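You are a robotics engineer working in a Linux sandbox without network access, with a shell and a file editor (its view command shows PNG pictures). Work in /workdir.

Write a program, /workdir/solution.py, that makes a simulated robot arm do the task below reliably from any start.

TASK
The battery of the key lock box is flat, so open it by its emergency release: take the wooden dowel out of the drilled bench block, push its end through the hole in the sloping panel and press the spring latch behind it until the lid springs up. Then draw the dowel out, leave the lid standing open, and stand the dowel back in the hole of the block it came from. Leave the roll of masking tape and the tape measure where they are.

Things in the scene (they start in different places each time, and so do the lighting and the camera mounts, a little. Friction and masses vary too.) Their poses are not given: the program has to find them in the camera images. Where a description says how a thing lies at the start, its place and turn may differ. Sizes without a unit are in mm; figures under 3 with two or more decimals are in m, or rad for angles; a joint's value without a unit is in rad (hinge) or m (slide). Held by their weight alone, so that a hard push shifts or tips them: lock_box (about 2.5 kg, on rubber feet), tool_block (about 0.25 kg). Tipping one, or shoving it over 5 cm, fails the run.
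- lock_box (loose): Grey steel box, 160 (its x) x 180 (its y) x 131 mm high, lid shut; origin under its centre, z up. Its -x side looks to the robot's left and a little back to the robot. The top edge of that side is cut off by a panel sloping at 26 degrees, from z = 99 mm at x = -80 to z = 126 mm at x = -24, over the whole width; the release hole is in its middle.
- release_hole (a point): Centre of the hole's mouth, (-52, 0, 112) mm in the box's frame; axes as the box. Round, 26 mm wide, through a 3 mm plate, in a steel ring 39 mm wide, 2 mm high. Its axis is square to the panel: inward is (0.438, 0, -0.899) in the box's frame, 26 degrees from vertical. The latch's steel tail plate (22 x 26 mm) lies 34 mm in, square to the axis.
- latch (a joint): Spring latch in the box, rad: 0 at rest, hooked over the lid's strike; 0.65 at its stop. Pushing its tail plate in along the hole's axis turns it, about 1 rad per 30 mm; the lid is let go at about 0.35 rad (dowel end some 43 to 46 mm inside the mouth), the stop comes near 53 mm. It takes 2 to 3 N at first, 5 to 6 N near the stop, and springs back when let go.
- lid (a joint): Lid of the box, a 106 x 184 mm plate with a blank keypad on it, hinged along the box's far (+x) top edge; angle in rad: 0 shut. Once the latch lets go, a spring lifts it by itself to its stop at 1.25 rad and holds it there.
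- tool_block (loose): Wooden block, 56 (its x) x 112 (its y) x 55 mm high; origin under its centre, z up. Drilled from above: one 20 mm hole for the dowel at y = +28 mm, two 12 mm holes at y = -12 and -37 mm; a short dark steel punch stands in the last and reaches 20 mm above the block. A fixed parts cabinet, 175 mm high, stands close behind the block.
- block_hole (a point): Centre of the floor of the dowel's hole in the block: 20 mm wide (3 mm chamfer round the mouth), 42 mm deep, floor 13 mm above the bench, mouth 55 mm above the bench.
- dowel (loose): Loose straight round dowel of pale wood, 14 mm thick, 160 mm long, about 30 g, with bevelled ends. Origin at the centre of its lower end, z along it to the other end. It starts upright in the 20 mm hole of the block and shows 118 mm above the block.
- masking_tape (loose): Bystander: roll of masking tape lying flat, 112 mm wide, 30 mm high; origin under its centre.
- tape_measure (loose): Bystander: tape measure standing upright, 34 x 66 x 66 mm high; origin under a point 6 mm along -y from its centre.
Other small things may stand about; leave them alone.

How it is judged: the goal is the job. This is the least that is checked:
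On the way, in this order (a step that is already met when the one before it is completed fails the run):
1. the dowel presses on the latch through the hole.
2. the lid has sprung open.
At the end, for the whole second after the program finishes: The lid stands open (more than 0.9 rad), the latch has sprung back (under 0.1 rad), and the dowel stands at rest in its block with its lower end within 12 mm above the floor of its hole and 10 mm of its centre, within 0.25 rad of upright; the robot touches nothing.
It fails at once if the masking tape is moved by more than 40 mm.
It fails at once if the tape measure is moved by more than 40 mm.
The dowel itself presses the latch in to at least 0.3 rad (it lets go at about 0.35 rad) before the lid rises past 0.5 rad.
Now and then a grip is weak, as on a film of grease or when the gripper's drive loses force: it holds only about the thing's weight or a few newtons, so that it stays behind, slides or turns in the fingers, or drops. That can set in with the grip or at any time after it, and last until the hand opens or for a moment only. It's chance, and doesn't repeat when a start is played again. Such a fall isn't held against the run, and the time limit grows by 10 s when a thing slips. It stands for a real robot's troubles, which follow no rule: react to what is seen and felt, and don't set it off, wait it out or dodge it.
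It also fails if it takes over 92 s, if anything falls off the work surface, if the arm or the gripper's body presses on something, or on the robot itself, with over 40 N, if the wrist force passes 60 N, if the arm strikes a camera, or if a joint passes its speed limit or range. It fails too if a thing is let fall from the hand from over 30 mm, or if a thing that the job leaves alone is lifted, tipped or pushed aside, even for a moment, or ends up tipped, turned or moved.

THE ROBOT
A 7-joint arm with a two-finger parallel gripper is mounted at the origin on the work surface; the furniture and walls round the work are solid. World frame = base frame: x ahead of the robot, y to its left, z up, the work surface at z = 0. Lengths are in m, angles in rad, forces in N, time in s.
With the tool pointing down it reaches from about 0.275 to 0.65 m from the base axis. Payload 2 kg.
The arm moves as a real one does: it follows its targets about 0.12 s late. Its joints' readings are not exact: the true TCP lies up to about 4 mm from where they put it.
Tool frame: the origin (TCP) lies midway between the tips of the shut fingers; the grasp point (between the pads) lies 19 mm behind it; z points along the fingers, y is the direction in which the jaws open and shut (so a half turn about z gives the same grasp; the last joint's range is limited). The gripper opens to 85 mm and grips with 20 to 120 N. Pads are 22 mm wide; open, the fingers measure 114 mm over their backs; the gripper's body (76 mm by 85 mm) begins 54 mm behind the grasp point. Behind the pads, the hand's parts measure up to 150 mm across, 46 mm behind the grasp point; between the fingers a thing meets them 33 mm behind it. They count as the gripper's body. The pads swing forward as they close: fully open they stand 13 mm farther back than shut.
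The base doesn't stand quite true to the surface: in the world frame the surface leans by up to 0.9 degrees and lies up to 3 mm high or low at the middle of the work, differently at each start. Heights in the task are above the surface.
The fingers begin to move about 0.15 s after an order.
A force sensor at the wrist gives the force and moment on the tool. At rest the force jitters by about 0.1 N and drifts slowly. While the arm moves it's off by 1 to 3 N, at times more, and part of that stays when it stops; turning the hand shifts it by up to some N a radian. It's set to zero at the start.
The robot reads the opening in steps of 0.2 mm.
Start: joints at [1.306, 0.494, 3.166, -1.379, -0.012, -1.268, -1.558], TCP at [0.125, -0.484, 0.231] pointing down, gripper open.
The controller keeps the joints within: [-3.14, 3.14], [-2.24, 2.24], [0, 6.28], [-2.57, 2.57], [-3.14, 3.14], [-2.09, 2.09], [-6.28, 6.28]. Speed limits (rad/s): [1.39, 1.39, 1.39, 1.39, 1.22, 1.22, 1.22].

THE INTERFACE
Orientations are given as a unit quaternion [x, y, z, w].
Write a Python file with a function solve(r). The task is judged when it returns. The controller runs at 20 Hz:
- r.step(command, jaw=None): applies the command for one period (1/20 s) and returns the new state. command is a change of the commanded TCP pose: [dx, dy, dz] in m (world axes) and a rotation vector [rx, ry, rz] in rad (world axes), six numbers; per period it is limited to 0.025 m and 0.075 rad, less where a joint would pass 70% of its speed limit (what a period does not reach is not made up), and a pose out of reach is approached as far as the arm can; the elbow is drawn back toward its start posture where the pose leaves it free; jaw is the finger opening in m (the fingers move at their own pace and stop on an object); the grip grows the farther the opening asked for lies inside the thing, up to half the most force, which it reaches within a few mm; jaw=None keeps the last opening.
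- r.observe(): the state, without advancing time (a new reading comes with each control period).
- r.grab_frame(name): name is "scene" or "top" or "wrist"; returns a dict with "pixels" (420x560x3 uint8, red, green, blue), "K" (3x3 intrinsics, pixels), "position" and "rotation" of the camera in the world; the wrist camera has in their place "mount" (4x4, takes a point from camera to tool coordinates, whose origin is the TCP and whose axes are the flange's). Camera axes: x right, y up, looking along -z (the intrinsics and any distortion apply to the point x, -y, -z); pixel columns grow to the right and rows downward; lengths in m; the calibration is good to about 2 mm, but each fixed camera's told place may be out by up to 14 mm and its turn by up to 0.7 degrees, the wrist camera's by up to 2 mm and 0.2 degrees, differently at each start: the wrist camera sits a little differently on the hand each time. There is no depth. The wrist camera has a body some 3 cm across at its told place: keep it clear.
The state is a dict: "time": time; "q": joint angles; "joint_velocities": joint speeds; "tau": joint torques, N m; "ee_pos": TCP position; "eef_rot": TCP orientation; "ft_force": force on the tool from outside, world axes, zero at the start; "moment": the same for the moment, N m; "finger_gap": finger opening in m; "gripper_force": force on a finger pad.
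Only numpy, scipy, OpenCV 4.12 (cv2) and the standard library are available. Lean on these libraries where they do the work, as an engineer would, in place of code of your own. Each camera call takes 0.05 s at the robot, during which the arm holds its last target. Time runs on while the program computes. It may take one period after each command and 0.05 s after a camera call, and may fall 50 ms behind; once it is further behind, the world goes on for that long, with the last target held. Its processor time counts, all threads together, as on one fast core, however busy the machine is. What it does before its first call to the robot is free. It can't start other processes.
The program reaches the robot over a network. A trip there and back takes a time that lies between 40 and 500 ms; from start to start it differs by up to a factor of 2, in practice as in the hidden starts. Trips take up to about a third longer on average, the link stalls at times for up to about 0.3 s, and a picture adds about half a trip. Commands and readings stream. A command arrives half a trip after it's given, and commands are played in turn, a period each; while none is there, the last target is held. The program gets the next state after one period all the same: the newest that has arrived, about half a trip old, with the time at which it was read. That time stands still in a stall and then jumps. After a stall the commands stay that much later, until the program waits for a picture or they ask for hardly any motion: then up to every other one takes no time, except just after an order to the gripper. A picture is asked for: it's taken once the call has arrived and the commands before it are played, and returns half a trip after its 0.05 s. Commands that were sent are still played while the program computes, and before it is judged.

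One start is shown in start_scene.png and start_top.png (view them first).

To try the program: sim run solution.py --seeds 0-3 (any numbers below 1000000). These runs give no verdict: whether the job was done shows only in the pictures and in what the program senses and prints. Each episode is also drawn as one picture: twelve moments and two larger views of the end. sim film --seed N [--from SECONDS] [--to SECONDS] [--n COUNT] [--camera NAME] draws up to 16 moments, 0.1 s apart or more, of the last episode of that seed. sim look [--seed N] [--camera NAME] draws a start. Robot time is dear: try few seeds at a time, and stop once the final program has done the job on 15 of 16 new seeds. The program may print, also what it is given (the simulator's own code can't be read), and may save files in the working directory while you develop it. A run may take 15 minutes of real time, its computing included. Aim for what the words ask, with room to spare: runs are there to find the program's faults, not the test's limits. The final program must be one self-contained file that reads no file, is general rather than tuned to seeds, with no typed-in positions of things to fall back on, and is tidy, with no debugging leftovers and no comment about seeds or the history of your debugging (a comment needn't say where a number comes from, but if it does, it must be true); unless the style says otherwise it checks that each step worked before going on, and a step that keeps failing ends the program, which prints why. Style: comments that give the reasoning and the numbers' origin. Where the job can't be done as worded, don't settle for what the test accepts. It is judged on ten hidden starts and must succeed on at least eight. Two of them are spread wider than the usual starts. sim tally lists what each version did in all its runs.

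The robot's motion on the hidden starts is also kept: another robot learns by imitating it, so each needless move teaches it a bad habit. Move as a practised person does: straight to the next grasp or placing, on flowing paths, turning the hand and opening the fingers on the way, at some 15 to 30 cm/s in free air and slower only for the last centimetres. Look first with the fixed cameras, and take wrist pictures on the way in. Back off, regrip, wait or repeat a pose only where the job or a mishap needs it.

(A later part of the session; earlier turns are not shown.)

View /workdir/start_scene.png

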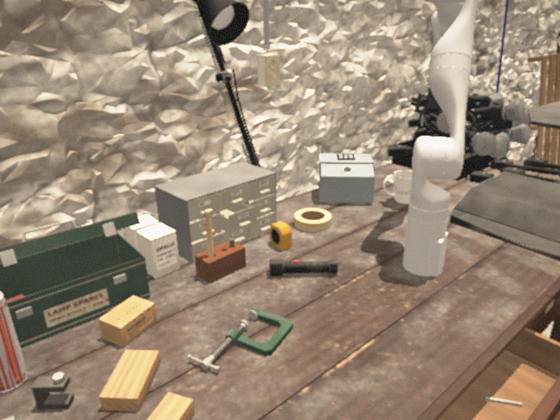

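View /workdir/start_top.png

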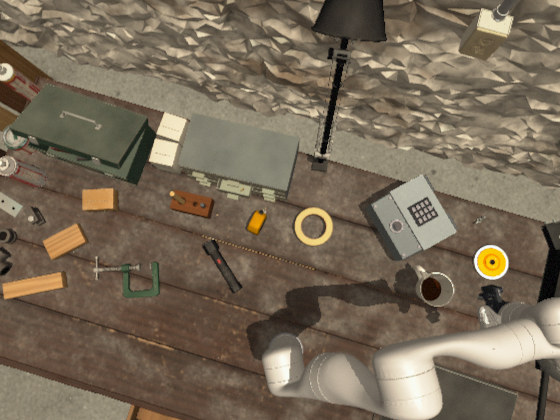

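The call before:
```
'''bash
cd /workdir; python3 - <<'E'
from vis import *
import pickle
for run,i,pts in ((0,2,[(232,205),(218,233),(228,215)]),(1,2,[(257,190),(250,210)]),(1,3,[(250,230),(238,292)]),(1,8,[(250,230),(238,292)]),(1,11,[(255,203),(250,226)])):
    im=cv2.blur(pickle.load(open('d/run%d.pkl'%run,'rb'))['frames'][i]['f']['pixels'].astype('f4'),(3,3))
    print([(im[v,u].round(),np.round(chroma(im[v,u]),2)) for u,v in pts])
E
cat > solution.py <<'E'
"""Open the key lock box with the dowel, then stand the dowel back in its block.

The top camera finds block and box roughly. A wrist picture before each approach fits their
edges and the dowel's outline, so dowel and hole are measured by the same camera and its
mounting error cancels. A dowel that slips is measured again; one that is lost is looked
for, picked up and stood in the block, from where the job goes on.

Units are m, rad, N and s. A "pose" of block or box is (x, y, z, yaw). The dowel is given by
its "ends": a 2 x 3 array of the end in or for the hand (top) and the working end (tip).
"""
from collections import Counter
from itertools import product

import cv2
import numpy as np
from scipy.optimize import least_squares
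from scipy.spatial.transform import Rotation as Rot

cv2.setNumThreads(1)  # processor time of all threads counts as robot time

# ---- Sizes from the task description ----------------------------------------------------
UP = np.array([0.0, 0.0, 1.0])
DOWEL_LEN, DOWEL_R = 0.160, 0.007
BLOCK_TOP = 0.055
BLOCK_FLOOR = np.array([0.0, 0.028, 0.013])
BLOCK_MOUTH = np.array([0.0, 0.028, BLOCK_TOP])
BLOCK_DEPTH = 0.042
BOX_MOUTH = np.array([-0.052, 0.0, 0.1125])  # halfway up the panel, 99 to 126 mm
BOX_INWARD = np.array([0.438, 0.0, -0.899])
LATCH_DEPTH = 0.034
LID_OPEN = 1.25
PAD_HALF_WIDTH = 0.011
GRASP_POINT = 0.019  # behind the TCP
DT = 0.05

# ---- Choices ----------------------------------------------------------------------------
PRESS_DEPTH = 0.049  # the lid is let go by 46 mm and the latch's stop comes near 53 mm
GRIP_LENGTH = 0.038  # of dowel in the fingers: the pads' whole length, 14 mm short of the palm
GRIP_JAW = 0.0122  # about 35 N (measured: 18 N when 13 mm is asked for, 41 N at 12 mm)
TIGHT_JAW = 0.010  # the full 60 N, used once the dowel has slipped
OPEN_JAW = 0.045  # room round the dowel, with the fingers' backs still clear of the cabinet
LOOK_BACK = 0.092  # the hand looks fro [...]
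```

View /workdir/d/a.png

```text
[(array([170., 130.,  85.], dtype=float32), array([0.26, 0.4 ], dtype=float32)), (array([234., 185., 115.], dtype=float32), array([0.23, 0.45], dtype=float32)), (array([173., 131.,  85.], dtype=float32), array([0.26, 0.41], dtype=float32))]
[(array([143., 111.,  74.], dtype=float32), array([0.24, 0.37], dtype=float32)), (array([208., 161., 104.], dtype=float32), array([0.25, 0.41], dtype=float32))]
[(array([112.,  86.,  57.], dtype=float32), array([0.24, 0.37], dtype=float32)), (array([166., 127.,  81.], dtype=float32), array([0.25, 0.41], dtype=float32))]
[(array([143., 111.,  74.], dtype=float32), array([0.24, 0.37], dtype=float32)), (array([210., 161., 105.], dtype=float32), array([0.25, 0.41], dtype=float32))]
[(array([140., 109.,  73.], dtype=float32), array([0.24, 0.37], dtype=float32)), (array([255., 254., 203.], dtype=float32), array([0.  , 0.22], dtype=float32))]
survey 0.130 (array([ 0.3946, -0.3226, -0.    , -1.12  ]), array([ 0.3959,  0.3279,  0.    , -0.2254]))
refine 0.039 [ 0.3857  0.3225  0.0013 -0.2262]
dowel_in_block 0.047 (0.7606097630092076, array([[0.3901, 0.3481, 0.1743],
       [0.3921, 0.3502, 0.0143]]))
[0.3919 0.3498 0.0143]
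dowel_in_hand 0.100 (0.7985043647961739, array([[-0.0004, -0.001 , -0.0374],
       [ 0.0007, -0.0012,  0.1226]]))
dowel_in_hand 0.050 (0.7875051952543712, array([[-0.0014, -0.0012, -0.036 ],
       [ 0.0023, -0.0013,  0.124 ]]))
dowel_in_hand 0.036 (0.7511525907014546, array([[-0.0004, -0.0009, -0.0383],
       [ 0.0001, -0.0014,  0.1217]]))
dowel_in_hand 0.041 (0.8413913363502139, array([[ 0.0014, -0.0003, -0.0296],
       [ 0.0019, -0.0011,  0.1304]]))
dowel_in_hand 0.184 (0.8334463210332961, array([[ 0.0004, -0.0007, -0.0325],
       [ 0.0014, -0.0011,  0.1275]]))
dowel_in_hand 0.052 (0.7489156450544084, array([[ 0.0002, -0.0008, -0.0497],
       [-0.0013, -0.0016,  0.1103]]))
refine 0.048 [ 0.3862 -0.3257 -0.0066 -1.1161]
edge_score 0.015 0.5526649
edge_score 0.014 -0.0009663368
edge_score 0.015 0.65405196
edge_score 0.014 0.4331341
edge_score 0.014 0.025844097
edge_score 0.027 0.5369281
dowel_in_block 0.057 (0.6071204049246651, array([[0.3822, 0.348 , 0.1739],
       [0.3936, 0.3503, 0.0143]]))
dowel_in_box 0.089 (0.0007434422416346414, array([[ 0.3913, -0.3347, -0.0144],
       [ 0.4238, -0.3981, -0.1577]]))
bars 0.045 [array([[0.3846, 0.477 , 0.007 ],
       [0.4335, 0.6519, 0.007 ]]), array([[0.2969, 0.1486, 0.007 ],
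       [0.3345, 0.2822, 0.007 ]]), array([[0.4009, 0.5365, 0.007 ],
       [0.4519, 0.7195, 0.007 ]])]
Clutter 0.032 <solution.Clutter object at 0x7fcc1effaa50>
```

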